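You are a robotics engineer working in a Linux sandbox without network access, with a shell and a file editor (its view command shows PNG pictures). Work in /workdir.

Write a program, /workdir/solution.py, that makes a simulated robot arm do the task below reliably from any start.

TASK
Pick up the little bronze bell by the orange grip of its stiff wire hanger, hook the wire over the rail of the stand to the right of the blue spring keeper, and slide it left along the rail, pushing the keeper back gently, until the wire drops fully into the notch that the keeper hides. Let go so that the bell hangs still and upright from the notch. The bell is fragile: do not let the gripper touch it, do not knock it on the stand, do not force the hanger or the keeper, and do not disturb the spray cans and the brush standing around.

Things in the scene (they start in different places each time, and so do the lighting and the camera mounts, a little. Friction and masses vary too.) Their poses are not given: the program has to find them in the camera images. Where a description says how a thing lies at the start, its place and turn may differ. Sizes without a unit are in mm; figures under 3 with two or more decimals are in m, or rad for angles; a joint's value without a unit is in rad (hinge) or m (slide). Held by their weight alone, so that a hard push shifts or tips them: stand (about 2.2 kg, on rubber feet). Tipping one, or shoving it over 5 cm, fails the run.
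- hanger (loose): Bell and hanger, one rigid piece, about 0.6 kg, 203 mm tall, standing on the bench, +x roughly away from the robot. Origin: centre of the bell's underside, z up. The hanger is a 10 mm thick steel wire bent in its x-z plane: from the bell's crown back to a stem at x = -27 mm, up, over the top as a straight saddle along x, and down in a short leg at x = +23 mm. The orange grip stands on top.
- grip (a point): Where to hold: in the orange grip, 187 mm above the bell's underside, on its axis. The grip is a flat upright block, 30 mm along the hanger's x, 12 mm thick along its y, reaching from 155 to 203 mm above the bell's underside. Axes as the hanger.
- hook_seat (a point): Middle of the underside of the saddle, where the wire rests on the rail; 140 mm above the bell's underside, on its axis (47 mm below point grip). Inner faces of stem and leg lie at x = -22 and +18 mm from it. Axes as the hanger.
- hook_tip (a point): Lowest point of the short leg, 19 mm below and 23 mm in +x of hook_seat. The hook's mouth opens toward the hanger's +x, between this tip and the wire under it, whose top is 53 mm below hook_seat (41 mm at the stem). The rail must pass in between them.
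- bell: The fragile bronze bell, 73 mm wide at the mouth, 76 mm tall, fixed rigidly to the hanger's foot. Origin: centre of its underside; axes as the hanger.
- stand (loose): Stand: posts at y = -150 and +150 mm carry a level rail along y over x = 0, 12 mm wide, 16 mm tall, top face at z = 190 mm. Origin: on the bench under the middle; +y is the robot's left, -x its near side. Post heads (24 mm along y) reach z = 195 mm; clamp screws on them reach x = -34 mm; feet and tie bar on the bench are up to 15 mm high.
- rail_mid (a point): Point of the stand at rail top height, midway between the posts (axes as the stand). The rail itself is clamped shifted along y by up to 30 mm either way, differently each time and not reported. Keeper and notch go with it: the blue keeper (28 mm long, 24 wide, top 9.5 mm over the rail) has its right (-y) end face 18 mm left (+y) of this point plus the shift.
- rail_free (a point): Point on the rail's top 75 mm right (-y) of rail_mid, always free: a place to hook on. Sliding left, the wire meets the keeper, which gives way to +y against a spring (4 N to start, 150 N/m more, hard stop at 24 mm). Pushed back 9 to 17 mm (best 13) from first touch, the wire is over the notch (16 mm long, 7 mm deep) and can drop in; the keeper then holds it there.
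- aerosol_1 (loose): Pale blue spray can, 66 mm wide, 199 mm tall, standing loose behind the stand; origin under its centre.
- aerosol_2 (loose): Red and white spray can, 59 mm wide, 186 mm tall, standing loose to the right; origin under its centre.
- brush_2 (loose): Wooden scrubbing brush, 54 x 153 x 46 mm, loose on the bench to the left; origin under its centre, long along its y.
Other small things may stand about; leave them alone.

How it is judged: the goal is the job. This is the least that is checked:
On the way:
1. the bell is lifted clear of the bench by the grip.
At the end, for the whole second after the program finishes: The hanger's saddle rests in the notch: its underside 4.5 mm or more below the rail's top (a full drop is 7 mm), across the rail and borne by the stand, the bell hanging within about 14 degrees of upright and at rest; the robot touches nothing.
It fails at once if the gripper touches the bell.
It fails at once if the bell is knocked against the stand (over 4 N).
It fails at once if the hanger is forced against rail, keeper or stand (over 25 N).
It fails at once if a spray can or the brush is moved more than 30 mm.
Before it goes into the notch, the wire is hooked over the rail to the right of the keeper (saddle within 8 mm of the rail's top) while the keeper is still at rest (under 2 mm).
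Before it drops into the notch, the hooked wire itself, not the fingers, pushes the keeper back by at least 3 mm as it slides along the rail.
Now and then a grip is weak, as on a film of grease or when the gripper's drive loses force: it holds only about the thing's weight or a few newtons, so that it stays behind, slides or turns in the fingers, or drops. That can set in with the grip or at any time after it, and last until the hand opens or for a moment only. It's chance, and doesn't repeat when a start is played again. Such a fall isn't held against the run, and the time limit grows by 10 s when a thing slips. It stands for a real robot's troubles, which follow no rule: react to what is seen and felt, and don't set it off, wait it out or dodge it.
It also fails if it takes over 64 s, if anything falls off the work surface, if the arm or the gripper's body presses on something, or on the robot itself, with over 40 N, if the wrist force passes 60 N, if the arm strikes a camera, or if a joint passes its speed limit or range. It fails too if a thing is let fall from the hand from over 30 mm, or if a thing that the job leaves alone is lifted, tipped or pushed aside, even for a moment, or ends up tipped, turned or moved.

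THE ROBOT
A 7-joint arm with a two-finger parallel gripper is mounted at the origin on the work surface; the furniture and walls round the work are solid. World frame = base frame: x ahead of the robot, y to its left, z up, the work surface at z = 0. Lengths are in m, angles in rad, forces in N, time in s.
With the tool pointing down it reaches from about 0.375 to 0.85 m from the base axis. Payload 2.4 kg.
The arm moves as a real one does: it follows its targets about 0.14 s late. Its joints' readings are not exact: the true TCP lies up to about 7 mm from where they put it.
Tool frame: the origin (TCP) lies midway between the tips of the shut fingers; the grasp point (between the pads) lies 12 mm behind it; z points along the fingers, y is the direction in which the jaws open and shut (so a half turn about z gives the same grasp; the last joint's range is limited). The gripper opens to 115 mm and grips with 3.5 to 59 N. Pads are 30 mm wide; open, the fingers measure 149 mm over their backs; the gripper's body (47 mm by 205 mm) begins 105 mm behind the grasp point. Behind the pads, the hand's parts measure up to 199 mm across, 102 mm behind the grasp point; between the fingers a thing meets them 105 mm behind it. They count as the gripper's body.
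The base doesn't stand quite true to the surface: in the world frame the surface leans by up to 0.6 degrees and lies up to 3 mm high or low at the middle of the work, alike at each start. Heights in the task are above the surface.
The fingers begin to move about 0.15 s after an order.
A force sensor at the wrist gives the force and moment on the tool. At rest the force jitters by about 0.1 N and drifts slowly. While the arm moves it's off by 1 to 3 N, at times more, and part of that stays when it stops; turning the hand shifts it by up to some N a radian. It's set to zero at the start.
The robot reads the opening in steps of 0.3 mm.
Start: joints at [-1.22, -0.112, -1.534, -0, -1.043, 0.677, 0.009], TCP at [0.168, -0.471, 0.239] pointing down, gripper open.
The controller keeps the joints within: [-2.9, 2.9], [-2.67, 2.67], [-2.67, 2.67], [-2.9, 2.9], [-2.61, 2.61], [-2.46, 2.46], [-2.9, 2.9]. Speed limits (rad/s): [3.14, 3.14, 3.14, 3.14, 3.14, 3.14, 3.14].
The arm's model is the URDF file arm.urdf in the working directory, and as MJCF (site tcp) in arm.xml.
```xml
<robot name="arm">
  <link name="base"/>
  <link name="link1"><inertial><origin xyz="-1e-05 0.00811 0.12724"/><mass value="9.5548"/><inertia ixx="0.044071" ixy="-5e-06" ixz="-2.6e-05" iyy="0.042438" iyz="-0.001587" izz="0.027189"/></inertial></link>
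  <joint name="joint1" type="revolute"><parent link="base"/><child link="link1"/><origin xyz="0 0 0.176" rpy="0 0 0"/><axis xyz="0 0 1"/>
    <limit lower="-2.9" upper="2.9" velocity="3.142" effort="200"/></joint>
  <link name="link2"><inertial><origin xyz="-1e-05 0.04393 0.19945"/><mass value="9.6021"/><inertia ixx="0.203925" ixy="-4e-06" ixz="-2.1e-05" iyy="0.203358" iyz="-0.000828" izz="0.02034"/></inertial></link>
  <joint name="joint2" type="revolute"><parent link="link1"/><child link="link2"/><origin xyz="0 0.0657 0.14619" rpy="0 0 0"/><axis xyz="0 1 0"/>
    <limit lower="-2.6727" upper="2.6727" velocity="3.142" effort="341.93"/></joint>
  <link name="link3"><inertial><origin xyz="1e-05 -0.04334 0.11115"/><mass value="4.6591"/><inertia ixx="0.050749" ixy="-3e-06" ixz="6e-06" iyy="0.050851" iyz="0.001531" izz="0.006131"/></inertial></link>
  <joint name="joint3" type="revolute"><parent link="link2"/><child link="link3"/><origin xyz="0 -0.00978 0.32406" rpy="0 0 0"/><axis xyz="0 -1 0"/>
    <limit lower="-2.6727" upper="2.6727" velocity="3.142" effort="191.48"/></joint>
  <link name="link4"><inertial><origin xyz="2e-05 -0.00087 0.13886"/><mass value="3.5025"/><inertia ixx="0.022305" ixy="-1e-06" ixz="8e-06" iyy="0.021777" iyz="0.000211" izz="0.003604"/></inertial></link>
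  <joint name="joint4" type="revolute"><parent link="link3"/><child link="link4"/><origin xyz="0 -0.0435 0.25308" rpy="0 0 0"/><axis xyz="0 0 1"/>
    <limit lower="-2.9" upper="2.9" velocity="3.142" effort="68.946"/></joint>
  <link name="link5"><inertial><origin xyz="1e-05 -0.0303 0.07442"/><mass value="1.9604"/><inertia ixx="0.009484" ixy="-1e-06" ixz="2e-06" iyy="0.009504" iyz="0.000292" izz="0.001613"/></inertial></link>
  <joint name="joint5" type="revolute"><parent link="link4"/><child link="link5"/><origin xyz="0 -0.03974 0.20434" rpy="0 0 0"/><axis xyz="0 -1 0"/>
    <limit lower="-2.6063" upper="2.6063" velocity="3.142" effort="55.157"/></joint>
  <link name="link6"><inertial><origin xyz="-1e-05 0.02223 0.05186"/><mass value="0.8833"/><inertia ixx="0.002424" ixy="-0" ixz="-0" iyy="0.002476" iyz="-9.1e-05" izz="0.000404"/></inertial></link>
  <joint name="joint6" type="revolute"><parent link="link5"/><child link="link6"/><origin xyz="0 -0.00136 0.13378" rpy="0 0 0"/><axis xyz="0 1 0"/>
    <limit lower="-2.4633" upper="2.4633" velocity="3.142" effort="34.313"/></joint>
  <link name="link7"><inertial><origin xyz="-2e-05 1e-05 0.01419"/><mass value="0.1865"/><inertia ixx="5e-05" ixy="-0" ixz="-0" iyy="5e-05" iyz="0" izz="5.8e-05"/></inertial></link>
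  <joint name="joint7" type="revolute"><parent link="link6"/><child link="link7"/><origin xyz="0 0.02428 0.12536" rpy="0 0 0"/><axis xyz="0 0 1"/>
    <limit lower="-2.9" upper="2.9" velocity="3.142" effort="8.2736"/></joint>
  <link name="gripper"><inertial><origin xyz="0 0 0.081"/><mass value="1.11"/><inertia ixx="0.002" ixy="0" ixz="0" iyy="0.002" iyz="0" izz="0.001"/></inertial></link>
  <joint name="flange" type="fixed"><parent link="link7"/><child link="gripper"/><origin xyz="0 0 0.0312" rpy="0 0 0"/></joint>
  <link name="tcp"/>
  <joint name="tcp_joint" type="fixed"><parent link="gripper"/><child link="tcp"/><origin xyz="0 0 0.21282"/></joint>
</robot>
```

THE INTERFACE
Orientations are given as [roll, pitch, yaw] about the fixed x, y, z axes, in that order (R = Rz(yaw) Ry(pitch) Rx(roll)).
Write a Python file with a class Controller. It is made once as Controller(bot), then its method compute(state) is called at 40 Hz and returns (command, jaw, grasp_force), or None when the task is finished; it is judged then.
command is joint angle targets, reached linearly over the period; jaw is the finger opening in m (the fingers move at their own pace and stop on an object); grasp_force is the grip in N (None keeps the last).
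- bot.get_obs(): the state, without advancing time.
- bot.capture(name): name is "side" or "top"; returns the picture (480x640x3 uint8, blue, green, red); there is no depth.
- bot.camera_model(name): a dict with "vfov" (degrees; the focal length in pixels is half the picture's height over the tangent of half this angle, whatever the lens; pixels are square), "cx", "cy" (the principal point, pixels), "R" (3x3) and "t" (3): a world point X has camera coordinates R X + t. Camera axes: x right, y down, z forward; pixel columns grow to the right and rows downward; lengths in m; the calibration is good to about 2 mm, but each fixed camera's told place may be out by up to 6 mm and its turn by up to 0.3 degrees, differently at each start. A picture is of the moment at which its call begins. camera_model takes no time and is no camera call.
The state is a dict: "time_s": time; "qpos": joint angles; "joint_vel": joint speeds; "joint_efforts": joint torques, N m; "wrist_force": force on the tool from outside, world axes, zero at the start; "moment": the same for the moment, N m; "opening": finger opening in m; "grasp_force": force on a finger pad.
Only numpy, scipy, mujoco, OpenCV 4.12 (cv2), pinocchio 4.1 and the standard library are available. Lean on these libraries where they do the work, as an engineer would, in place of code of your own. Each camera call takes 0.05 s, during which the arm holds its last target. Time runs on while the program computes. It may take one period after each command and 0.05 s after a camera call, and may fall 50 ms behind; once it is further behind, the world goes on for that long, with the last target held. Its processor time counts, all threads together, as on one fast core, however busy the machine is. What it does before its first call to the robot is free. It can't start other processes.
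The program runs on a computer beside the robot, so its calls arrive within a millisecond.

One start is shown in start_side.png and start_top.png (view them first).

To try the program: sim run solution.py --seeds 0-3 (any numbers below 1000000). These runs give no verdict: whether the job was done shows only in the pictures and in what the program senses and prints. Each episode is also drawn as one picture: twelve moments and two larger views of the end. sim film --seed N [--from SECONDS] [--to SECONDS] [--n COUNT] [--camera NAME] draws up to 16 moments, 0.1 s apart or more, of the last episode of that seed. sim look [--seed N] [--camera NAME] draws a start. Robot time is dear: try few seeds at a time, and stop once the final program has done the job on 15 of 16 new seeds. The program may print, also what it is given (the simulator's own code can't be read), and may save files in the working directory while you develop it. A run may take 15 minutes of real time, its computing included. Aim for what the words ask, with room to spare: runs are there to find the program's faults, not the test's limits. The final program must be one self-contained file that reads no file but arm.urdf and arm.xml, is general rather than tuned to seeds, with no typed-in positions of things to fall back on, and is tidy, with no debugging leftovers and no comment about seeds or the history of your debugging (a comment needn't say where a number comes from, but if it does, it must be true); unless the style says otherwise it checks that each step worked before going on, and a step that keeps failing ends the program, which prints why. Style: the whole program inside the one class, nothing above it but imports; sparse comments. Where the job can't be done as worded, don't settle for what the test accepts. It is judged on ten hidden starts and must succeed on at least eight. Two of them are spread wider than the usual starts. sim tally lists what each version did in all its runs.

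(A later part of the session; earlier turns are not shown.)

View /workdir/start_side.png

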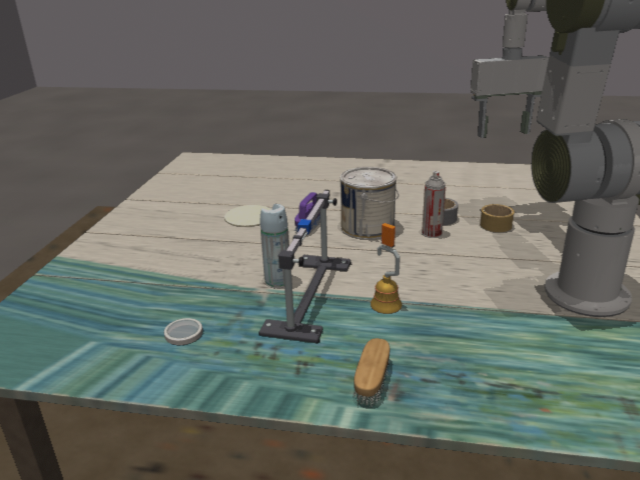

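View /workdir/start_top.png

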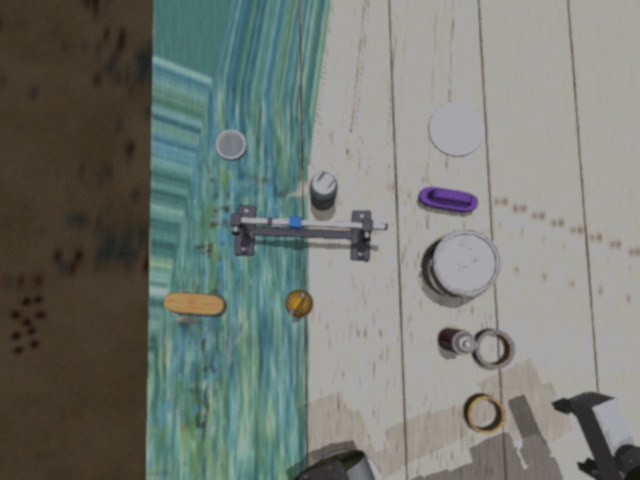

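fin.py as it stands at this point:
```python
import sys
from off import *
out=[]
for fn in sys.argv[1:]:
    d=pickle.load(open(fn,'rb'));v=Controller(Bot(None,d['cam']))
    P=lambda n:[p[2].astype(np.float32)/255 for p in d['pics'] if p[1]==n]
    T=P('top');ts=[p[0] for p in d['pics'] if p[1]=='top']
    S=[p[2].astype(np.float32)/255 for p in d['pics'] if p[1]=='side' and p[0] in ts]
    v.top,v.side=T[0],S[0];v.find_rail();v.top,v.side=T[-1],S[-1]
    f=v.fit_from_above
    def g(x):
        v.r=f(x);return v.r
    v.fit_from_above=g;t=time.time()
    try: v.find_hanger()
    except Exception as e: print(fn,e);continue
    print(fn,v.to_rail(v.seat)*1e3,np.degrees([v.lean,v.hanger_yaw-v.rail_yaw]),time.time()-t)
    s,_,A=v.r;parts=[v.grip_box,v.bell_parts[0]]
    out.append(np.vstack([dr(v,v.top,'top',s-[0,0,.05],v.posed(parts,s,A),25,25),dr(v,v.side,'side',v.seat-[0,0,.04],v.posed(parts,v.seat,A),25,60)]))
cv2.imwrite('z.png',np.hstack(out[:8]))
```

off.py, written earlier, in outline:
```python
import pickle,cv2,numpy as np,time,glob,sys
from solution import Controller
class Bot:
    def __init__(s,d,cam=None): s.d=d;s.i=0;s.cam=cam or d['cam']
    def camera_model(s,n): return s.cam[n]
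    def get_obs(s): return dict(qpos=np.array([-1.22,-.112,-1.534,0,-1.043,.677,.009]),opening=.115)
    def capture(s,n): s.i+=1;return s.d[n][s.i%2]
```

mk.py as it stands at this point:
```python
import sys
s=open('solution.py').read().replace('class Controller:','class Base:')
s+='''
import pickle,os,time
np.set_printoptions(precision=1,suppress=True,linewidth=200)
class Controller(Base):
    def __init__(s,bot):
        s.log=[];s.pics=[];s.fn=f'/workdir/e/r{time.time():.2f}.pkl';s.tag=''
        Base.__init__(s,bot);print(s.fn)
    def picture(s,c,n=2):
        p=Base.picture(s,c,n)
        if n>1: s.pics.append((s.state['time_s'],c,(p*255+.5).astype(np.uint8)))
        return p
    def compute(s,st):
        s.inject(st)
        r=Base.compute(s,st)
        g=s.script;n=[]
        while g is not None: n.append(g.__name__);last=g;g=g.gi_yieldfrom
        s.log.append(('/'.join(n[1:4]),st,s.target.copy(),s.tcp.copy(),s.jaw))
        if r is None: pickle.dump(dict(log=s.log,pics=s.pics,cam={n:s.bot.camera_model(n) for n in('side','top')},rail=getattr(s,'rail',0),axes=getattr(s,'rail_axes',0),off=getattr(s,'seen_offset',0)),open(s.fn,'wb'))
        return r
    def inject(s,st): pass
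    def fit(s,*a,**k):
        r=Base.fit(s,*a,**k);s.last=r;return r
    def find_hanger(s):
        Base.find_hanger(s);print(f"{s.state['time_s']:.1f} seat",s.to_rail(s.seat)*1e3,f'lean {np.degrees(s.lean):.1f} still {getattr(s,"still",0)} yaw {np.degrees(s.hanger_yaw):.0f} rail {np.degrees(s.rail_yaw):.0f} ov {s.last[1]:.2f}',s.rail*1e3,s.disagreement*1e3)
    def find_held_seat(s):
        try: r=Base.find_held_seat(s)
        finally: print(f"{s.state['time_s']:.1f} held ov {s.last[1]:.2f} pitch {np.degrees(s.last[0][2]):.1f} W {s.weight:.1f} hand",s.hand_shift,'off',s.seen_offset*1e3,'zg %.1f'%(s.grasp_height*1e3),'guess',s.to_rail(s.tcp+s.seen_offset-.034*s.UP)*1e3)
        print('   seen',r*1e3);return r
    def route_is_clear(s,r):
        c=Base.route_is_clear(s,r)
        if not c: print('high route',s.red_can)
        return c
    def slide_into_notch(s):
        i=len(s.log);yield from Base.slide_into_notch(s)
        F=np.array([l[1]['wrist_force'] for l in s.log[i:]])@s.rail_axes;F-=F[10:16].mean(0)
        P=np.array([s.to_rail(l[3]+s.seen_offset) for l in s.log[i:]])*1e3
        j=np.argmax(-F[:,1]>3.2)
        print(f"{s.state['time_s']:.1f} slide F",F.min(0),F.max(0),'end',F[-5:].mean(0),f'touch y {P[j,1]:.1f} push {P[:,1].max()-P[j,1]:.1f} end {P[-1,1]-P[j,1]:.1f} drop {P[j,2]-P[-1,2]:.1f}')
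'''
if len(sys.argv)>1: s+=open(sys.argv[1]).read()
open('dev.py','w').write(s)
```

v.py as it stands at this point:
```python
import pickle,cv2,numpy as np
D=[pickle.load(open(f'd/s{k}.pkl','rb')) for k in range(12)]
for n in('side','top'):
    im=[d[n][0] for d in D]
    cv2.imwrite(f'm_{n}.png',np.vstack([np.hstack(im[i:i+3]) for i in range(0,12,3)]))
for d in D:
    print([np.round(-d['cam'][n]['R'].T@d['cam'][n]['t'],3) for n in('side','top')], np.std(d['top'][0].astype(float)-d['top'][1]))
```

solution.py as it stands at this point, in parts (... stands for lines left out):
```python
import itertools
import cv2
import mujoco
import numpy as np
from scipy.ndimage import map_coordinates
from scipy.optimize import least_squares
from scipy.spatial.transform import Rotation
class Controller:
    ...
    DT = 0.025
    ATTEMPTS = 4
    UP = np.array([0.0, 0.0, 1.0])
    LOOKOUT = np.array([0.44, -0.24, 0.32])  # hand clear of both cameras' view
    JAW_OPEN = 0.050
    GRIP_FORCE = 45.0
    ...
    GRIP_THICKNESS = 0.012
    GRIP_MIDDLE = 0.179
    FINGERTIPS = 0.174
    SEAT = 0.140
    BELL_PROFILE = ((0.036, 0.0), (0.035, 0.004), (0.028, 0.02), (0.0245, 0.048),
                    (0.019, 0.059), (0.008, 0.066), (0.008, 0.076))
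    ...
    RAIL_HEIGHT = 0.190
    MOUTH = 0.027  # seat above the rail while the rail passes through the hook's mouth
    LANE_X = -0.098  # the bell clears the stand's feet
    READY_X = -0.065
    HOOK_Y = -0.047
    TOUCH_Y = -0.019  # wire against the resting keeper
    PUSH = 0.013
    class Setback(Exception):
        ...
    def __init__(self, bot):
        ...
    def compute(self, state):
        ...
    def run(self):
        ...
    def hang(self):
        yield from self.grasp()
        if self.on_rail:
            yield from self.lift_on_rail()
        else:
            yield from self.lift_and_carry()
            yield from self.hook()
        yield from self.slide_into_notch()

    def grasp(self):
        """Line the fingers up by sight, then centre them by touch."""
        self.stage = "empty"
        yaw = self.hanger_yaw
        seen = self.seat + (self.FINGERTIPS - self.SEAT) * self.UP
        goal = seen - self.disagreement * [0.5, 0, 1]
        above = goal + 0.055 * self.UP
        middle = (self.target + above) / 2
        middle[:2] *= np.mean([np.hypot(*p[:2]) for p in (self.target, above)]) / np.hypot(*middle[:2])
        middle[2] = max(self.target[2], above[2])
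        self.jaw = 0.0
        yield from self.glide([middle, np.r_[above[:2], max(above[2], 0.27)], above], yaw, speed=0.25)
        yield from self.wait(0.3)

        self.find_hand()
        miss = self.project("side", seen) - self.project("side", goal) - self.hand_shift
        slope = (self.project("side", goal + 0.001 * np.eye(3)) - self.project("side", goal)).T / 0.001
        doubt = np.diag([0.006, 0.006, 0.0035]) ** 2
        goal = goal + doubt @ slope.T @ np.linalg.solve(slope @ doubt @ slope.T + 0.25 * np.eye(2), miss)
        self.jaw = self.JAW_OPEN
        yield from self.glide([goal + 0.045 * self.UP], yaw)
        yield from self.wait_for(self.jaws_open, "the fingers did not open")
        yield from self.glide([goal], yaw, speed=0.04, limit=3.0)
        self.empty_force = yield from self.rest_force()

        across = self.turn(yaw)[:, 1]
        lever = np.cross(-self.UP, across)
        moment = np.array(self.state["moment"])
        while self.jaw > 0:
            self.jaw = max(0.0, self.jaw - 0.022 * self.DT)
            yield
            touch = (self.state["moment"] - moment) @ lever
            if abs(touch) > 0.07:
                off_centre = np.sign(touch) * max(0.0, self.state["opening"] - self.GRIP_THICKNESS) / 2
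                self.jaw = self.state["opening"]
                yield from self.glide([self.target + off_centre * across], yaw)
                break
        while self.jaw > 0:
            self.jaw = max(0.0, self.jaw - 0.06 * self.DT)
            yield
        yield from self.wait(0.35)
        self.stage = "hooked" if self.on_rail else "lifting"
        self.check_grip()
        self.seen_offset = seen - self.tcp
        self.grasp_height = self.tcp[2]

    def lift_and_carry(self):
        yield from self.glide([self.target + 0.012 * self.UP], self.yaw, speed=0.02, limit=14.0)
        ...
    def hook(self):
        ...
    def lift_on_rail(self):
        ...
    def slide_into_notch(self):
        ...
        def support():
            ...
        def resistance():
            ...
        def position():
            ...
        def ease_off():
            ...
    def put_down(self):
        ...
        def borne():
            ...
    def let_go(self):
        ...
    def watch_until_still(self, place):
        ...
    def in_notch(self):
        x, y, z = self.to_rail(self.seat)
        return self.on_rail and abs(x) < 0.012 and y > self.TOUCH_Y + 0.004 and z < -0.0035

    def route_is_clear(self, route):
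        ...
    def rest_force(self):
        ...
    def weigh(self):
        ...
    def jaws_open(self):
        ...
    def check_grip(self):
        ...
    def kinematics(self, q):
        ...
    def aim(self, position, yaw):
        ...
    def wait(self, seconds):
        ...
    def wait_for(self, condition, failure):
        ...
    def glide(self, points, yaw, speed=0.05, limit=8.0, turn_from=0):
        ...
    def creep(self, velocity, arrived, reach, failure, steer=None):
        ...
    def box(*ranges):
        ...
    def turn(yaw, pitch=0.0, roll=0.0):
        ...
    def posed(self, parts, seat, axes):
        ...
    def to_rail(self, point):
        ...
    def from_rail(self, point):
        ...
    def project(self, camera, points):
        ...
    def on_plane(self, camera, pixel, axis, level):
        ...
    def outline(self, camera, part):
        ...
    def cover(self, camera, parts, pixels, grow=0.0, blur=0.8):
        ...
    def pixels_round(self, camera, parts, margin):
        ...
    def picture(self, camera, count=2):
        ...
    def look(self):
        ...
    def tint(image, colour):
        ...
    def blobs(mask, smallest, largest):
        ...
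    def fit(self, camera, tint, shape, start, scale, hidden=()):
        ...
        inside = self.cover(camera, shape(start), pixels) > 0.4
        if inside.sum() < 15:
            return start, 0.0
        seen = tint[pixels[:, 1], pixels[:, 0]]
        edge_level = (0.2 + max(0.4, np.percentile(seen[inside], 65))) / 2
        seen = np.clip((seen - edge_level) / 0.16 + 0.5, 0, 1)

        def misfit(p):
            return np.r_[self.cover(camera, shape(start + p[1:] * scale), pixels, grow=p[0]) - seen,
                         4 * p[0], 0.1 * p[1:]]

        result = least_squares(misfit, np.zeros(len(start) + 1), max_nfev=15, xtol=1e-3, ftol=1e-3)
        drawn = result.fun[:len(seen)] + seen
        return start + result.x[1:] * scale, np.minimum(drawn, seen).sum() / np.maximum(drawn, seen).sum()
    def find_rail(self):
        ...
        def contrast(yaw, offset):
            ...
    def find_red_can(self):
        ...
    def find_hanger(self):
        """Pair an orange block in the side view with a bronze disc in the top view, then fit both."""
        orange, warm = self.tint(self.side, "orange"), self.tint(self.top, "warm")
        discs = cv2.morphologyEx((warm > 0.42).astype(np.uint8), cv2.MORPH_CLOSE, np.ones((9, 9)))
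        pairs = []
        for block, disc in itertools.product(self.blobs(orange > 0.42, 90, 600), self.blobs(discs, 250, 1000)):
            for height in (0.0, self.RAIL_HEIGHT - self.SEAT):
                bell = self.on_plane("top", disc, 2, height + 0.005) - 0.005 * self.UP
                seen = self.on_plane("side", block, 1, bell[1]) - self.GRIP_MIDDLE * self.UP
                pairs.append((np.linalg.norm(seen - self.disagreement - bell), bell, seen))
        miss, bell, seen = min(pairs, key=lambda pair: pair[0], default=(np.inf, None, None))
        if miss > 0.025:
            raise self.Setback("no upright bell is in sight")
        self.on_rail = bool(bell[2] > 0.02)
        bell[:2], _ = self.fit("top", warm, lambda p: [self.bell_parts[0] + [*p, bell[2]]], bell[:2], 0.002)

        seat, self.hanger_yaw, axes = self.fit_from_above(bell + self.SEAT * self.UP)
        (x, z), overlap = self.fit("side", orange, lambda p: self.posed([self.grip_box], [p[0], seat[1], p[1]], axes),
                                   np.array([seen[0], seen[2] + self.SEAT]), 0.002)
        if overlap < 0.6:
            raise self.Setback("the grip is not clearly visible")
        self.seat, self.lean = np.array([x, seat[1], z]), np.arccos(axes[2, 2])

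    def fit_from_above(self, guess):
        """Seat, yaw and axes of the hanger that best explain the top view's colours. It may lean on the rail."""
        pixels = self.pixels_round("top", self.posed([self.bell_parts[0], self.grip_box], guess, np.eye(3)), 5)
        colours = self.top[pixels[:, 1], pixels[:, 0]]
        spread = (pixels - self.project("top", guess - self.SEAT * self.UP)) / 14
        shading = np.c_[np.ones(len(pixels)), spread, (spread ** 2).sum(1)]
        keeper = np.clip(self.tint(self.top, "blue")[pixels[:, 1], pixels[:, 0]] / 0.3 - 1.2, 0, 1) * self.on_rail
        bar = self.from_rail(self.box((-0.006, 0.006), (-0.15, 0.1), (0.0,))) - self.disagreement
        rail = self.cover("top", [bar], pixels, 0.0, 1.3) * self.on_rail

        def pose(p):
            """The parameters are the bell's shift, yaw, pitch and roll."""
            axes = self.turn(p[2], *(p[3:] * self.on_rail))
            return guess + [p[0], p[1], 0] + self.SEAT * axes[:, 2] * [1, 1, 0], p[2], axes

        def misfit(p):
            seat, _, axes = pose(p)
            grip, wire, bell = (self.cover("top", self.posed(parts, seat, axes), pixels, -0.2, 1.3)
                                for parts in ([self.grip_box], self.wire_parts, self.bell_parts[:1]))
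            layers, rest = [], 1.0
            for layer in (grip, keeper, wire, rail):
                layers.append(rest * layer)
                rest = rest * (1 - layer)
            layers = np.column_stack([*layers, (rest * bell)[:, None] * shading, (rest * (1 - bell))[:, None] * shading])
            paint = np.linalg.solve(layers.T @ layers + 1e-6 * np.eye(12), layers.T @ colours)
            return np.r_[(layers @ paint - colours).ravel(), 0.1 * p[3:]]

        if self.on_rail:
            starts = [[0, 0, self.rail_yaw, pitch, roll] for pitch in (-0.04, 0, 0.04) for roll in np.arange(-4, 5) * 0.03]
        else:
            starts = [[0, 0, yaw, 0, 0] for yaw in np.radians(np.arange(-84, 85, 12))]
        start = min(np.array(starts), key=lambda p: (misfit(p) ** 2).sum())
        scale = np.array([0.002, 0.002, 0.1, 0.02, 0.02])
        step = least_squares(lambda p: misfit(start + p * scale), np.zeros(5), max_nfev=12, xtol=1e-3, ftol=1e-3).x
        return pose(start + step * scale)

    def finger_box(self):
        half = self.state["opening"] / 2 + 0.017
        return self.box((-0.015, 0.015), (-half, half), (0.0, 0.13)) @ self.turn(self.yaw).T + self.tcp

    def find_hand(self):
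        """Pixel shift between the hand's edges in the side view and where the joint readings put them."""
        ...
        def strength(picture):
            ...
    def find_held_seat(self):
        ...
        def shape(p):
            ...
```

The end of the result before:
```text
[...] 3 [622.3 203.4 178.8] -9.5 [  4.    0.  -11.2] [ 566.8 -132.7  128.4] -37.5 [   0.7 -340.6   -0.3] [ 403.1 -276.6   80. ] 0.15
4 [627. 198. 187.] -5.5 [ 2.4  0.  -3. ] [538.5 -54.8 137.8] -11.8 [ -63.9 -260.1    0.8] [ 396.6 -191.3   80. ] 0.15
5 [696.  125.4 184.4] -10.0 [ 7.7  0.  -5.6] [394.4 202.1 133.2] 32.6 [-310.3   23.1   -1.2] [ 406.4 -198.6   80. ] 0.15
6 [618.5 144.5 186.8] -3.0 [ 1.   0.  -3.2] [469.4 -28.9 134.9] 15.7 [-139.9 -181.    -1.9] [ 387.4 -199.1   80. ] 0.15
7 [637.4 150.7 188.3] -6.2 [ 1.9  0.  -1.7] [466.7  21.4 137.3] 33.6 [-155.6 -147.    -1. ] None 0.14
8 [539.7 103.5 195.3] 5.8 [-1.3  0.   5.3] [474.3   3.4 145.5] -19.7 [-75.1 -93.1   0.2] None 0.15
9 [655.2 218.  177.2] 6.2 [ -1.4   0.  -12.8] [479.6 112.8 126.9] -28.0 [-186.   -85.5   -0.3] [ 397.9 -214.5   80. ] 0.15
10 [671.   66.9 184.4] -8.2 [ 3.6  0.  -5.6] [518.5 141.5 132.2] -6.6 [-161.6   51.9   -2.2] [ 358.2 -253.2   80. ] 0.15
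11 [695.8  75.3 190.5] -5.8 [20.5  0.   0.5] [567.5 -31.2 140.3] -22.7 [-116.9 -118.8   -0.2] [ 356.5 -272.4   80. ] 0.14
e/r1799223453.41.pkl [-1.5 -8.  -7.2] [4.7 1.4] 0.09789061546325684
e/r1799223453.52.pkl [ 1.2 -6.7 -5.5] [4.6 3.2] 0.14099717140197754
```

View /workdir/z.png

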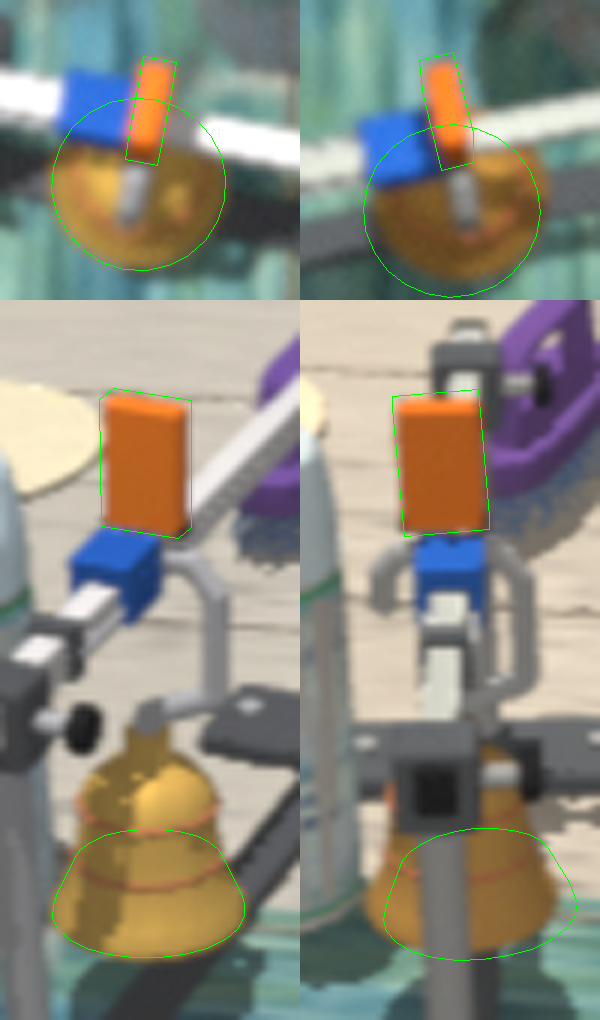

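```bash
cd /workdir; cat > ed.py <<'E'
class S:
    def __enter__(s): s.s=open('solution.py').read();return s
    def __exit__(s,t,*a):
        if t is None: open('solution.py','w').write(s.s)
    def between(s,a,b,new):
        i=s.s.index(a);j=s.s.index(b,i);s.s=s.s[:i]+new+s.s[j:]
    def rep(s,a,b):
        assert a in s.s,a
        s.s=s.s.replace(a,b)
E
python - <<'E'
from ed import S
with S() as s:
    s.rep('''        bell[:2], _ = self.fit("top", warm, lambda p: [self.bell_parts[0] + [*p, bell[2]]], bell[:2], 0.002)
''','''        bell[0] = seen[0] - self.disagreement[0]
''')
    s.rep("self.blobs(discs, 250, 1000)","self.blobs(discs, 150, 1000)")
    s.rep("np.linalg.norm(seen - self.disagreement - bell), bell","np.linalg.norm((seen - self.disagreement - bell) * [0.6, 0, 1]), bell")
    s.between('        def pose(p):','        def misfit(p):\n            seat','''        def pose(p):
            """The parameters are the bell's shift in x and y, yaw and roll."""
            axes = self.turn(p[2], roll=p[3] * self.on_rail)
            return guess + [p[0], p[1], 0] + self.SEAT * axes[:, 2] * [1, 1, 0], p[2], axes

''')
    s.between('''        if self.on_rail:
            starts''','        return pose(start','''        if self.on_rail:
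            starts = itertools.product([0], [-0.006, 0, 0.006], [self.rail_yaw], np.arange(-6, 7) * 0.03)
        else:
            starts = itertools.product([0], [-0.003, 0.003], np.radians(np.arange(-84, 85, 12)), [0])
        start = min(map(np.array, starts), key=lambda p: (misfit(p) ** 2).sum())
        scale = np.array([0.002, 0.002, 0.1, 0.02])
        step = least_squares(lambda p: misfit(start + p * scale), np.zeros(4), max_nfev=12, xtol=1e-3, ftol=1e-3).x
''')
    s.rep("0.1 * p[3:]]","0.1 * p[3]]")
E
OMP_NUM_THREADS=1 python off.py;OMP_NUM_THREADS=1 python fin.py e/r1799223453.41.pkl e/r1799223453.52.pkl; python mk.py; sim run dev.py --seeds 0-3
```

```text
0 [649.5 166.1 192. ] 10.2 [1.5 0.  2. ] [558.5 164.1 141.2] 8.5 [-89.9  14.2  -0.8] [ 357.3 -250.7   80. ] 0.15
1 [684.1 153.6 178.4] -11.2 [ -4.1   0.  -11.6] [446.3 173.9 127.9] 33.3 [-237.2  -26.6   -0.5] [ 353.4 -265.1   80. ] 0.16
2 [661.2 120.8 190.8] 2.5 [2.3 0.  0.8] [470.9  13.4 140.4] 25.2 [-194.8  -99.    -0.5] [ 386.6 -245.8   80. ] 0.15
3 [622.3 203.4 178.8] -9.5 [  4.    0.  -11.2] [ 566.9 -133.7  127.8] 45.1 [   1.  -341.6   -1. ] [ 403.1 -276.6   80. ] 0.14
4 [627. 198. 187.] -5.5 [ 2.4  0.  -3. ] [538.5 -54.8 137.9] -11.8 [ -63.9 -260.1    0.8] [ 396.6 -191.3   80. ] 0.14
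5 [696.  125.4 184.4] -10.0 [ 7.7  0.  -5.6] [394.4 202.1 133.2] 31.5 [-310.3   23.2   -1.2] [ 406.4 -198.6   80. ] 0.15
6 [618.5 144.5 186.8] -3.0 [ 1.   0.  -3.2] [469.4 -29.  135. ] 7.3 [-139.8 -181.    -1.9] [ 387.4 -199.1   80. ] 0.17
7 [637.4 150.7 188.3] -6.2 [ 1.9  0.  -1.7] [466.8  21.3 137.2] 20.7 [-155.5 -147.2   -1.1] None 0.17
8 [539.7 103.5 195.3] 5.8 [-1.3  0.   5.3] [474.3   3.4 145.5] -19.6 [-75.1 -93.1   0.2] None 0.15
9 [655.2 218.  177.2] 6.2 [ -1.4   0.  -12.8] [479.7 112.8 126.9] -29.1 [-185.9  -85.4   -0.3] [ 397.9 -214.5   80. ] 0.14
10 [671.   66.9 184.4] -8.2 [ 3.6  0.  -5.6] [518.5 141.5 132.2] -6.7 [-161.6   51.9   -2.2] [ 358.2 -253.2   80. ] 0.14
11 [695.8  75.3 190.5] -5.8 [20.5  0.   0.5] [567.5 -31.  140.4] -22.0 [-117.  -118.6   -0.1] [ 356.5 -272.4   80. ] 0.14
e/r1799223453.41.pkl [ -1.8 -11.5  -7.6] [ 0.3 -5.9] 0.13848114013671875
e/r1799223453.52.pkl [ 2.6 -7.1 -5.5] [3.6 2.8] 0.08748030662536621
seed 0: ran (33.2 s, 0.05 s of it while the program computed)
  peaks (forces smoothed over 0.04 s; joint_speed as a share of its limit): {'wrist_N': 7.62, 'joint_speed': 0.36}
  printed:
    /workdir/e/r1799223660.20.pkl
    0.0 seat [-237.2  -26.6  -50.5] lean 0.0 still 0 yaw 33 rail -11 ov 0.87 [684.1 153.7 178.4] [ -4.1   0.  -11.6]
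    12.8 held ov 0.91 pitch 0.6 W 5.2 hand [0. 2.] off [-3.8  0.9 -7.1] zg 169.0 guess [-65.3 -46.9  27.2]
       seen [-64.1 -46.7  25.8]
    27.4 slide F [-1.3 -6.1 -0.5] [0.8 0.3 6.7] end [-0.  -3.4  2.4] touch y -21.4 push 12.6 end 10.6 drop 6.8
    31.6 seat [  0.5 -11.6  -6.2] lean 3.1 still True yaw -18 rail -11 ov 0.87 [684.1 153.7 178.4] [ -4.1   0.  -11.6]
    The bell hangs in the notch.
seed 1: ran (31.1 s)
  peaks (forces smoothed over 0.04 s; joint_speed as a share of its limit): {'wrist_N': 8.42, 'joint_speed': 0.33}
  printed:
    /workdir/e/r1799223660.16.pkl
    0.0 seat [-90.   13.7 -50.8] lean 0.0 still 0 yaw 9 rail 10 ov 0.89 [649.5 166.2 192. ] [1.7 0.  2. ]
    11.4 held ov 0.92 pitch -0.3 W 5.6 hand [ 0.5 -2. ] off [-2.6  9.7  3.5] zg 171.7 guess [-65.2 -47.1  26.9]
       seen [-65.1 -47.1  28.1]
    25.3 slide F [-1.3 -6.2 -1.3] [0.7 0.2 7.5] end [-0.1 -3.6  1.4] touch y -18.9 push 12.3 end 10.6 drop 7.1
    29.6 seat [-1.2 -6.9 -5.4] lean 2.6 still True yaw 15 rail 10 ov 0.88 [649.5 166.2 192. ] [1.7 0.  2. ]
    The bell hangs in the notch.
seed 2: stopped at 8.13 s: the program stopped with an error, or used up its computing time (8.13 s, 0.06 s of it while the program computed)
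  peaks (forces smoothed over 0.04 s; joint_speed as a share of its limit): {'wrist_N': 6.61, 'joint_speed': 0.33}
  printed:
    Traceback (most recent call last):
      File "/workdir/dev.py", line 95, in run
        yield from self.hang()
      File "/workdir/dev.py", line 114, in hang
        yield from self.grasp()
      File "/workdir/dev.py", line 164, in grasp
        self.check_grip()
        ~~~~~~~~~~~~~~~^^
      File "/workdir/dev.py", line 324, in check_grip
        raise self.Setback("the grip is not flat between the fingers")
    program.Base.Setback: the grip is not flat between the fingers
    
    During handling of the above exception, another exception occurred:
    
    Traceback (most recent call last):
      File "/workdir/dev.py", line 658, in compute
        r=Base.compute(s,st)
      File "/workdir/dev.py", line 79, in compute
        next(self.script)
        ~~~~^^^^^^^^^^^^^
      File "/workdir/dev.py", line 98, in run
        yield from self.put_down()
      File "/workdir/dev.py", line 260, in put_down
        low = self.grasp_height + 0.025
              ^^^^^^^^^^^^^^^^^
    AttributeError: 'Controller' object has no attribute 'grasp_height'
    /workdir/e/r1799223660.19.pkl
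    0.0 seat [   1.  -341.5  -50.9] lean 0.0 still 0 yaw 45 rail -10 ov 0.79 [622.4 203.3 178.7] [  4.    0.  -11.3]
    8.0 s: the grip is not flat between the fingers
seed 3: ran (32.37 s, 0.05 s of it while the program computed)
  peaks (forces smoothed over 0.04 s; joint_speed as a share of its limit): {'wrist_N': 9.75, 'joint_speed': 0.33}
  printed:
    /workdir/e/r1799223660.19.pkl
    0.0 seat [-194.8  -98.9  -50.4] lean 0.0 still 0 yaw 25 rail 2 ov 0.88 [661.2 120.7 190.8] [2.4 0.  0.8]
    12.3 held ov 0.91 pitch 0.0 W 7.2 hand [ 0. -4.] off [ 0.6 -4.7  7.5] zg 166.8 guess [-65.4 -47.1  27.2]
       seen [-64.2 -47.1  26.2]
    26.6 slide F [-1.6 -6.  -0.8] [0.7 0.4 8.9] end [-0.9 -3.1  2.7] touch y -21.6 push 12.2 end 10.6 drop 6.8
    30.8 seat [ 0.3 -8.3 -5.2] lean 0.0 still True yaw 0 rail 2 ov 0.88 [661.2 120.7 190.8] [2.4 0.  0.8]
    The bell hangs in the notch.
seed 0 drawn, picture: /workdir/pics/film_22_0.png
seed 1 drawn, picture: /workdir/pics/film_22_1.png
seed 2 drawn, picture: /workdir/pics/film_22_2.png
seed 3 drawn, picture: /workdir/pics/film_22_3.png
4 run
/workdir/solution.py:555: RuntimeWarning: invalid value encountered in arccos
  self.seat, self.lean = np.array([x, seat[1], z]), np.arccos(axes[2, 2])
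```

```bash
cd /workdir; python - <<'E'
from ed import S
with S() as s:
    s.rep('''        bar = self.from_rail''','''        warm = np.clip((self.tint(self.top, "warm")[pixels[:, 1], pixels[:, 0]] - 0.3) / 0.25, 0, 1)
        bar = self.from_rail''')
    s.rep("0.1 * p[3]]","0.25 * (grip + rest * bell - warm), 0.1 * p[3]]")
    s.between('''        if self.on_rail:
            starts''','    def finger_box','''        if self.on_rail:
            starts = [[0, 0, self.rail_yaw, roll] for roll in (-0.08, 0.0, 0.08)]
        else:
            starts = [[0, 0, yaw, 0] for yaw in np.radians(np.arange(-75, 76, 30))]
        scale = np.array([0.002, 0.002, 0.1, 0.02])
        fits = [least_squares(lambda p: misfit(p * scale), start / scale, max_nfev=12, xtol=1e-3, ftol=1e-3)
                for start in starts]
        return pose(min(fits, key=lambda fit: fit.cost).x * scale)

''')
    s.rep("np.arccos(axes[2, 2])","np.arcsin(np.hypot(*axes[:2, 2]))")
    s.rep('''        self.stage = "hooked" if self.on_rail else "lifting"
        self.check_grip()
        self.seen_offset = seen - self.tcp
        self.grasp_height = self.tcp[2]
''','''        self.seen_offset = seen - self.tcp
        self.grasp_height = self.tcp[2]
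        self.stage = "hooked" if self.on_rail else "lifting"
        self.check_grip()
''')
m=open('mk.py').read().replace("r{time.time():.2f}","r{time.time()%1e5:.4f}");open('mk.py','w').write(m)
E
OMP_NUM_THREADS=1 python off.py;OMP_NUM_THREADS=1 python fin.py e/r*.41.pkl e/r*453.52.pkl e/r*660*.pkl
```

View /workdir/z.png

```text
0 [649.5 166.1 192. ] 10.2 [1.5 0.  2. ] [558.4 164.  141.2] 7.8 [-90.   14.1  -0.9] [ 357.3 -250.7   80. ] 0.36
1 [684.1 153.6 178.4] -11.2 [ -4.1   0.  -11.6] [446.3 173.9 127.9] 35.6 [-237.2  -26.6   -0.4] [ 353.4 -265.1   80. ] 0.32
2 [661.2 120.8 190.8] 2.5 [2.3 0.  0.8] [470.9  13.5 140.4] 25.5 [-194.8  -98.9   -0.5] [ 386.6 -245.8   80. ] 0.33
3 [622.3 203.4 178.8] -9.5 [  4.    0.  -11.2] [ 566.7 -131.8  128.8] -36.2 [   0.4 -339.8    0. ] [ 403.1 -276.6   80. ] 0.35
4 [627. 198. 187.] -5.5 [ 2.4  0.  -3. ] [538.5 -54.8 137.8] -14.2 [ -63.9 -260.1    0.8] [ 396.6 -191.3   80. ] 0.41
5 [696.  125.4 184.4] -10.0 [ 7.7  0.  -5.6] [394.4 202.1 133.3] 32.1 [-310.4   23.2   -1.1] [ 406.4 -198.6   80. ] 0.34
6 [618.5 144.5 186.8] -3.0 [ 1.   0.  -3.2] [469.4 -28.7 135. ] 14.7 [-139.9 -180.8   -1.9] [ 387.4 -199.1   80. ] 0.39
7 [637.4 150.7 188.3] -6.2 [ 1.9  0.  -1.7] [466.7  21.5 137.3] 35.2 [-155.6 -147.    -1. ] None 0.35
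8 [539.7 103.5 195.3] 5.8 [-1.3  0.   5.3] [474.3   3.4 145.5] -19.3 [-75.1 -93.    0.2] None 0.33
9 [655.2 218.  177.2] 6.2 [ -1.4   0.  -12.8] [479.7 112.5 126.8] -27.6 [-186.   -85.7   -0.4] [ 397.9 -214.5   80. ] 0.30
10 [671.   66.9 184.4] -8.2 [ 3.6  0.  -5.6] [518.5 141.2 132.1] -7.3 [-161.6   51.6   -2.3] [ 358.2 -253.2   80. ] 0.35
11 [695.8  75.3 190.5] -5.8 [20.5  0.   0.5] [567.5 -31.1 140.4] -20.2 [-116.9 -118.7   -0.1] [ 356.5 -272.4   80. ] 0.32
e/r1799223453.41.pkl [-2.  -8.2 -7.3] [ 4.4 -2.5] 0.18420100212097168
e/r1799223453.52.pkl [ 2.6 -7.5 -5.6] [3.  1.6] 0.16276907920837402
e/r1799223660.16.pkl [-1.2 -7.5 -5.4] [1.4 0.6] 0.1668715476989746
e/r1799223660.19.pkl [ 0.3 -7.8 -5.3] [ 0.8 -0.1] 0.16802263259887695
e/r1799223660.20.pkl [ 0.2 -8.1 -5.7] [ 0.7 -0.6] 0.17293310165405273
```

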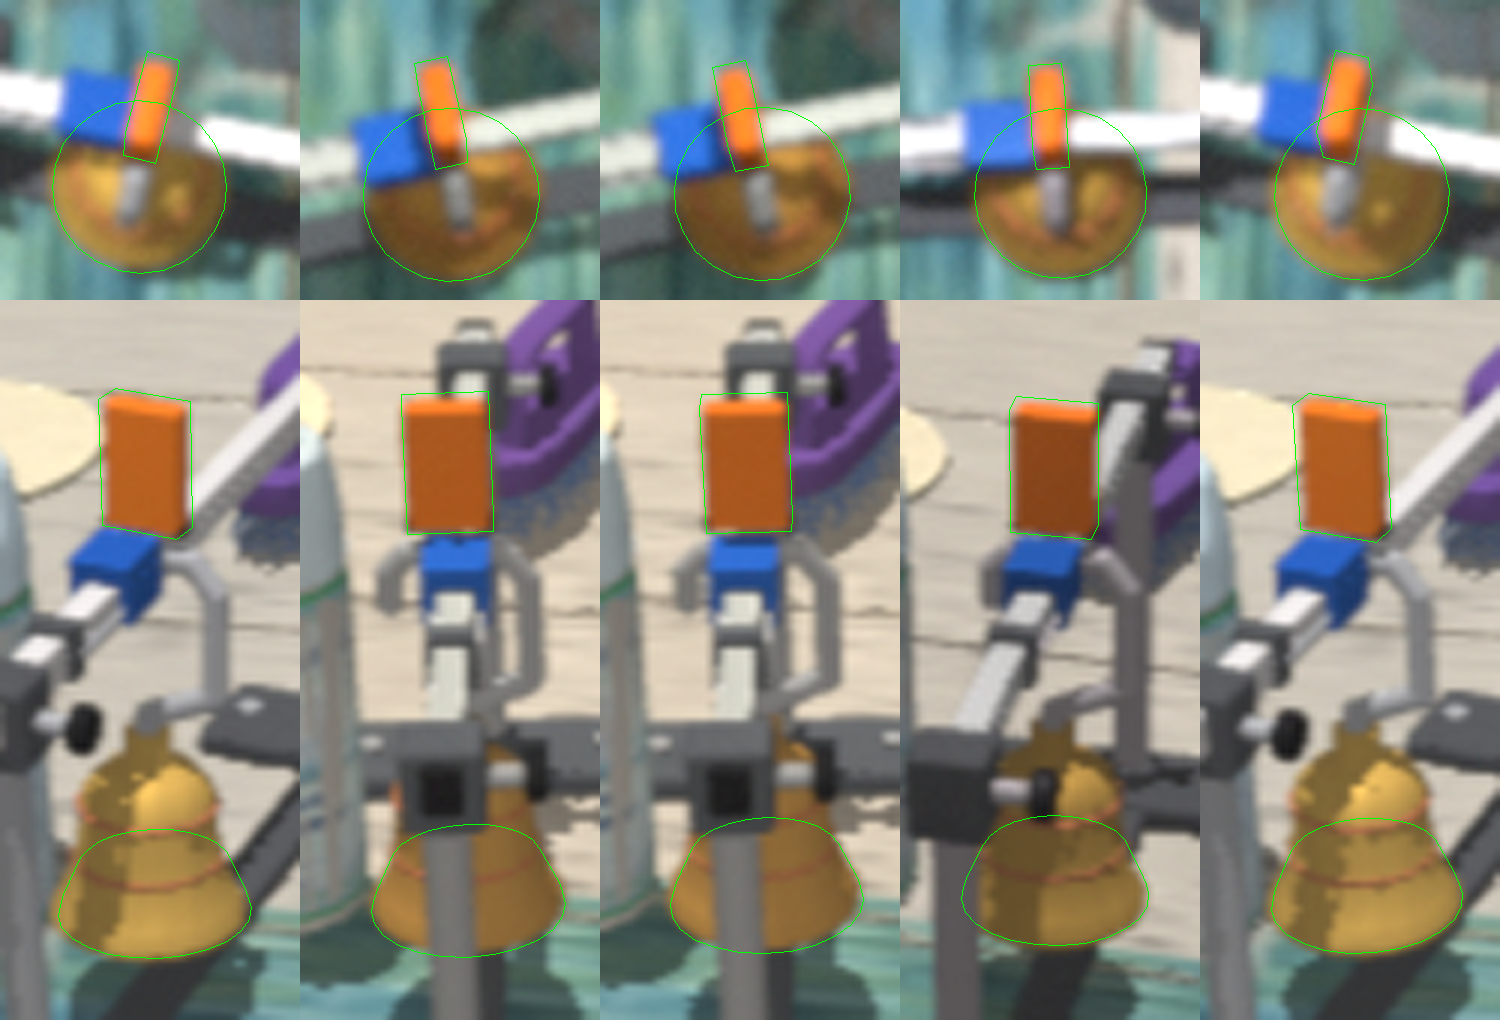

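```bash
cd /workdir; python - <<'E'
from off import *
o=[]
for k in (7,8,10):
    v=Controller(Bot(pickle.load(open(f'd/s{k}.pkl','rb'))));v.look();r=[]
    for im,c in((v.top,(440,335)),(v.side,(430,205))):
        x=im[c[1]-45:c[1]+45,c[0]-45:c[0]+45];t=v.tint(x,'red')
        r+= [np.clip(x*400,0,255),np.dstack([t>.18,t>.12,t>.06])*255]
    o.append(np.hstack(r))
cv2.imwrite('z.png',cv2.resize(np.vstack(o).astype(np.uint8),None,fx=4,fy=4,interpolation=0))
E
python - <<'E'
from ed import S
with S() as s:
    s.rep("y > self.TOUCH_Y + 0.004 and z < -0.0035","y > self.TOUCH_Y + 0.004 and z < -0.003 and self.lean < 0.21")
E
python mk.py; sim run dev.py --seeds 2,20-26
```

View /workdir/z.png

```text
seed 2: ran (34.68 s, 0.17 s of it while the program computed)
  peaks (forces smoothed over 0.04 s; joint_speed as a share of its limit): {'wrist_N': 8.43, 'joint_speed': 0.38}
  printed:
    /workdir/e/r23750.0126.pkl
    0.0 seat [   0.4 -339.7  -49.9] lean 0.0 still 0 yaw -36 rail -10 ov 0.86 [622.4 203.3 178.7] [  4.    0.  -11.3]
    14.1 held ov 0.91 pitch -0.7 W 6.3 hand [-4.  2.] off [13.5  0.1 -6.8] zg 169.6 guess [-65.  -47.2  26.7]
       seen [-69.  -47.9  26.6]
    28.7 slide F [-1.6 -6.3 -0.4] [0.9 0.4 8.1] end [ 0.3 -3.4  1.5] touch y -21.5 push 13.0 end 10.5 drop 6.8
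    33.1 seat [-0.  -8.  -5.5] lean 1.0 still True yaw -9 rail -10 ov 0.89 [622.4 203.3 178.7] [  4.    0.  -11.3]
    The bell hangs in the notch.
seed 20: ran (32.86 s, 0.21 s of it while the program computed)
  peaks (forces smoothed over 0.04 s; joint_speed as a share of its limit): {'wrist_N': 8.47, 'joint_speed': 0.33}
  printed:
    /workdir/e/r23749.9906.pkl
    0.0 seat [-160.1 -191.7  -50. ] lean 0.0 still 0 yaw 12 rail 0 ov 0.88 [647.5 154.8 188.7] [ 9.4  0.  -1.3]
    12.6 held ov 0.91 pitch -0.4 W 6.3 hand [-3.5 -3. ] off [ 8.8 -6.1  3.9] zg 168.8 guess [-65.  -47.2  26.7]
       seen [-66.4 -47.2  26.4]
    26.8 slide F [-1.5 -6.2 -0.4] [0.7 0.3 8. ] end [-1.4 -3.6  4. ] touch y -22.4 push 12.5 end 10.6 drop 6.9
    31.2 seat [ 1.2 -8.2 -6.6] lean 1.0 still True yaw -2 rail 0 ov 0.89 [647.5 154.8 188.7] [ 9.4  0.  -1.3]
    The bell hangs in the notch.
seed 21: ran (32.58 s, 0.21 s of it while the program computed)
  peaks (forces smoothed over 0.04 s; joint_speed as a share of its limit): {'wrist_N': 8.48, 'joint_speed': 0.34}
  printed:
    /workdir/e/r23750.1017.pkl
    0.0 seat [-206.  -117.8  -49.1] lean 0.0 still 0 yaw 38 rail -10 ov 0.88 [688.1 165.5 185.9] [-12.3   0.   -4.1]
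    12.3 held ov 0.92 pitch 0.2 W 6.4 hand [2.5 0.5] off [-10.7   4.3  -1.7] zg 172.5 guess [-65.  -48.2  27. ]
       seen [-66.3 -48.5  24.1]
    26.6 slide F [-1.6 -6.2 -0.6] [0.5 0.3 8.1] end [-0.3 -3.3  2.8] touch y -23.7 push 12.6 end 10.6 drop 6.8
    31.0 seat [-2.4 -7.  -5.5] lean 1.1 still True yaw -12 rail -10 ov 0.86 [688.1 165.5 185.9] [-12.3   0.   -4.1]
    The bell hangs in the notch.
seed 22: ran (33.95 s, 0.28 s of it while the program computed)
  peaks (forces smoothed over 0.04 s; joint_speed as a share of its limit): {'wrist_N': 8.07, 'joint_speed': 0.33}
  printed:
    /workdir/e/r23750.0498.pkl
    0.0 seat [-223.6  101.3  -52. ] lean 0.0 still 0 yaw -15 rail 4 ov 0.89 [686.  103.9 187.5] [ 3.   0.  -2.5]
    13.3 held ov 0.92 pitch 0.2 W 5.4 hand [ 1. -2.] off [0.5 0.2 1.2] zg 168.3 guess [-65.2 -46.8  27. ]
       seen [-63.7 -46.9  26.1]
    28.1 slide F [-1.4 -6.2 -0.4] [0.5 0.3 7.1] end [-0.6 -3.2  1.3] touch y -19.6 push 12.5 end 10.5 drop 6.7
    32.3 seat [ 2.3 -9.4 -6.8] lean 0.5 still True yaw -0 rail 4 ov 0.88 [686.  103.9 187.5] [ 3.   0.  -2.5]
    The bell hangs in the notch.
seed 23: ran (34.87 s, 0.22 s of it while the program computed)
  peaks (forces smoothed over 0.04 s; joint_speed as a share of its limit): {'wrist_N': 8.86, 'joint_speed': 0.36}
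  printed:
    /workdir/e/r23797.2365.pkl
    0.0 seat [ -98.4 -375.4  -47.3] lean 0.0 still 0 yaw 18 rail -9 ov 0.86 [654.5 238.3 183.1] [ 1.6  0.  -6.9]
    14.0 held ov 0.91 pitch 0.2 W 6.5 hand [-2.  -0.5] off [ 4.5 -1.6 -1. ] zg 170.8 guess [-64.9 -47.2  26.6]
       seen [-67.5 -47.6  26.1]
    28.8 slide F [-1.6 -6.3 -1. ] [0.9 0.3 8.1] end [ 0.6 -3.4  1.1] touch y -18.9 push 13.2 end 10.5 drop 6.7
    33.3 seat [ 0.7 -7.8 -5.9] lean 1.3 still True yaw -9 rail -9 ov 0.89 [654.5 238.3 183.1] [ 1.6  0.  -6.9]
    The bell hangs in the notch.
seed 24: ran (32.23 s, 0.16 s of it while the program computed)
  peaks (forces smoothed over 0.04 s; joint_speed as a share of its limit): {'wrist_N': 8.61, 'joint_speed': 0.33}
  printed:
    /workdir/e/r23797.6279.pkl
    0.0 seat [-176.4   51.6  -52.1] lean 0.0 still 0 yaw -5 rail 0 ov 0.83 [687.4 126.  196.4] [6.1 0.  6.4]
    12.2 held ov 0.91 pitch -0.8 W 6.0 hand [ 0.  -3.5] off [ 0.8 10.   7.1] zg 171.2 guess [-65.1 -47.1  27. ]
       seen [-66.6 -47.1  28.4]
    26.4 slide F [-1.6 -6.  -0.8] [0.7 0.3 7.7] end [-1.1 -3.3  2.5] touch y -20.1 push 12.5 end 10.6 drop 6.8
    30.6 seat [-0.  -8.4 -6.3] lean 0.9 still True yaw -0 rail 0 ov 0.83 [687.4 126.  196.4] [6.1 0.  6.4]
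    The bell hangs in the notch.
seed 25: ran (33.6 s, 0.23 s of it while the program computed)
  peaks (forces smoothed over 0.04 s; joint_speed as a share of its limit): {'wrist_N': 8.03, 'joint_speed': 0.33}
  printed:
    /workdir/e/r23799.2258.pkl
    0.0 seat [-234.5   93.   -54.5] lean 0.0 still 0 yaw -12 rail -3 ov 0.90 [667.   62.7 186.8] [ 3.9  0.  -3.2]
    13.5 held ov 0.90 pitch -0.7 W 5.4 hand [ 1.5 -0.5] off [-1.2 -0.1 -0.2] zg 166.6 guess [-65.1 -47.3  27. ]
       seen [-64.4 -47.3  28.3]
    27.9 slide F [-1.4 -6.2 -0.7] [0.6 0.2 7.1] end [-1.  -3.5  2.7] touch y -21.0 push 12.4 end 10.6 drop 6.8
    32.0 seat [ 1.1 -8.2 -5.9] lean 0.8 still True yaw -2 rail -3 ov 0.88 [667.   62.7 186.8] [ 3.9  0.  -3.2]
    The bell hangs in the notch.
seed 26: ran (32.36 s, 0.18 s of it while the program computed)
  peaks (forces smoothed over 0.04 s; joint_speed as a share of its limit): {'wrist_N': 9.43, 'joint_speed': 0.33}
  printed:
    /workdir/e/r23808.2282.pkl
    0.0 seat [-199.3  -79.6  -50.5] lean 0.0 still 0 yaw 4 rail 5 ov 0.87 [648.9 160.5 185.2] [ 6.5  0.  -4.8]
    12.2 held ov 0.92 pitch -0.6 W 7.0 hand [-0.5  1. ] off [ 0.6  6.1 -2.8] zg 171.5 guess [-65.3 -47.1  27.1]
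       seen [-66.5 -47.   27.8]
    26.5 slide F [-1.5 -6.2 -0.7] [0.7 0.6 8.6] end [-1.1 -3.3  3.3] touch y -19.0 push 12.6 end 10.6 drop 6.9
    30.7 seat [ 0.9 -7.8 -5.8] lean 1.1 still True yaw 5 rail 5 ov 0.89 [648.9 160.5 185.2] [ 6.5  0.  -4.8]
    The bell hangs in the notch.
seed 2 drawn, picture: /workdir/pics/film_30_2.png
seed 20 drawn, picture: /workdir/pics/film_30_20.png
seed 21 drawn, picture: /workdir/pics/film_30_21.png
seed 22 drawn, picture: /workdir/pics/film_30_22.png
seed 23 drawn, picture: /workdir/pics/film_30_23.png
seed 24 drawn, picture: /workdir/pics/film_30_24.png
seed 25 drawn, picture: /workdir/pics/film_30_25.png
seed 26 drawn, picture: /workdir/pics/film_30_26.png
8 run
```

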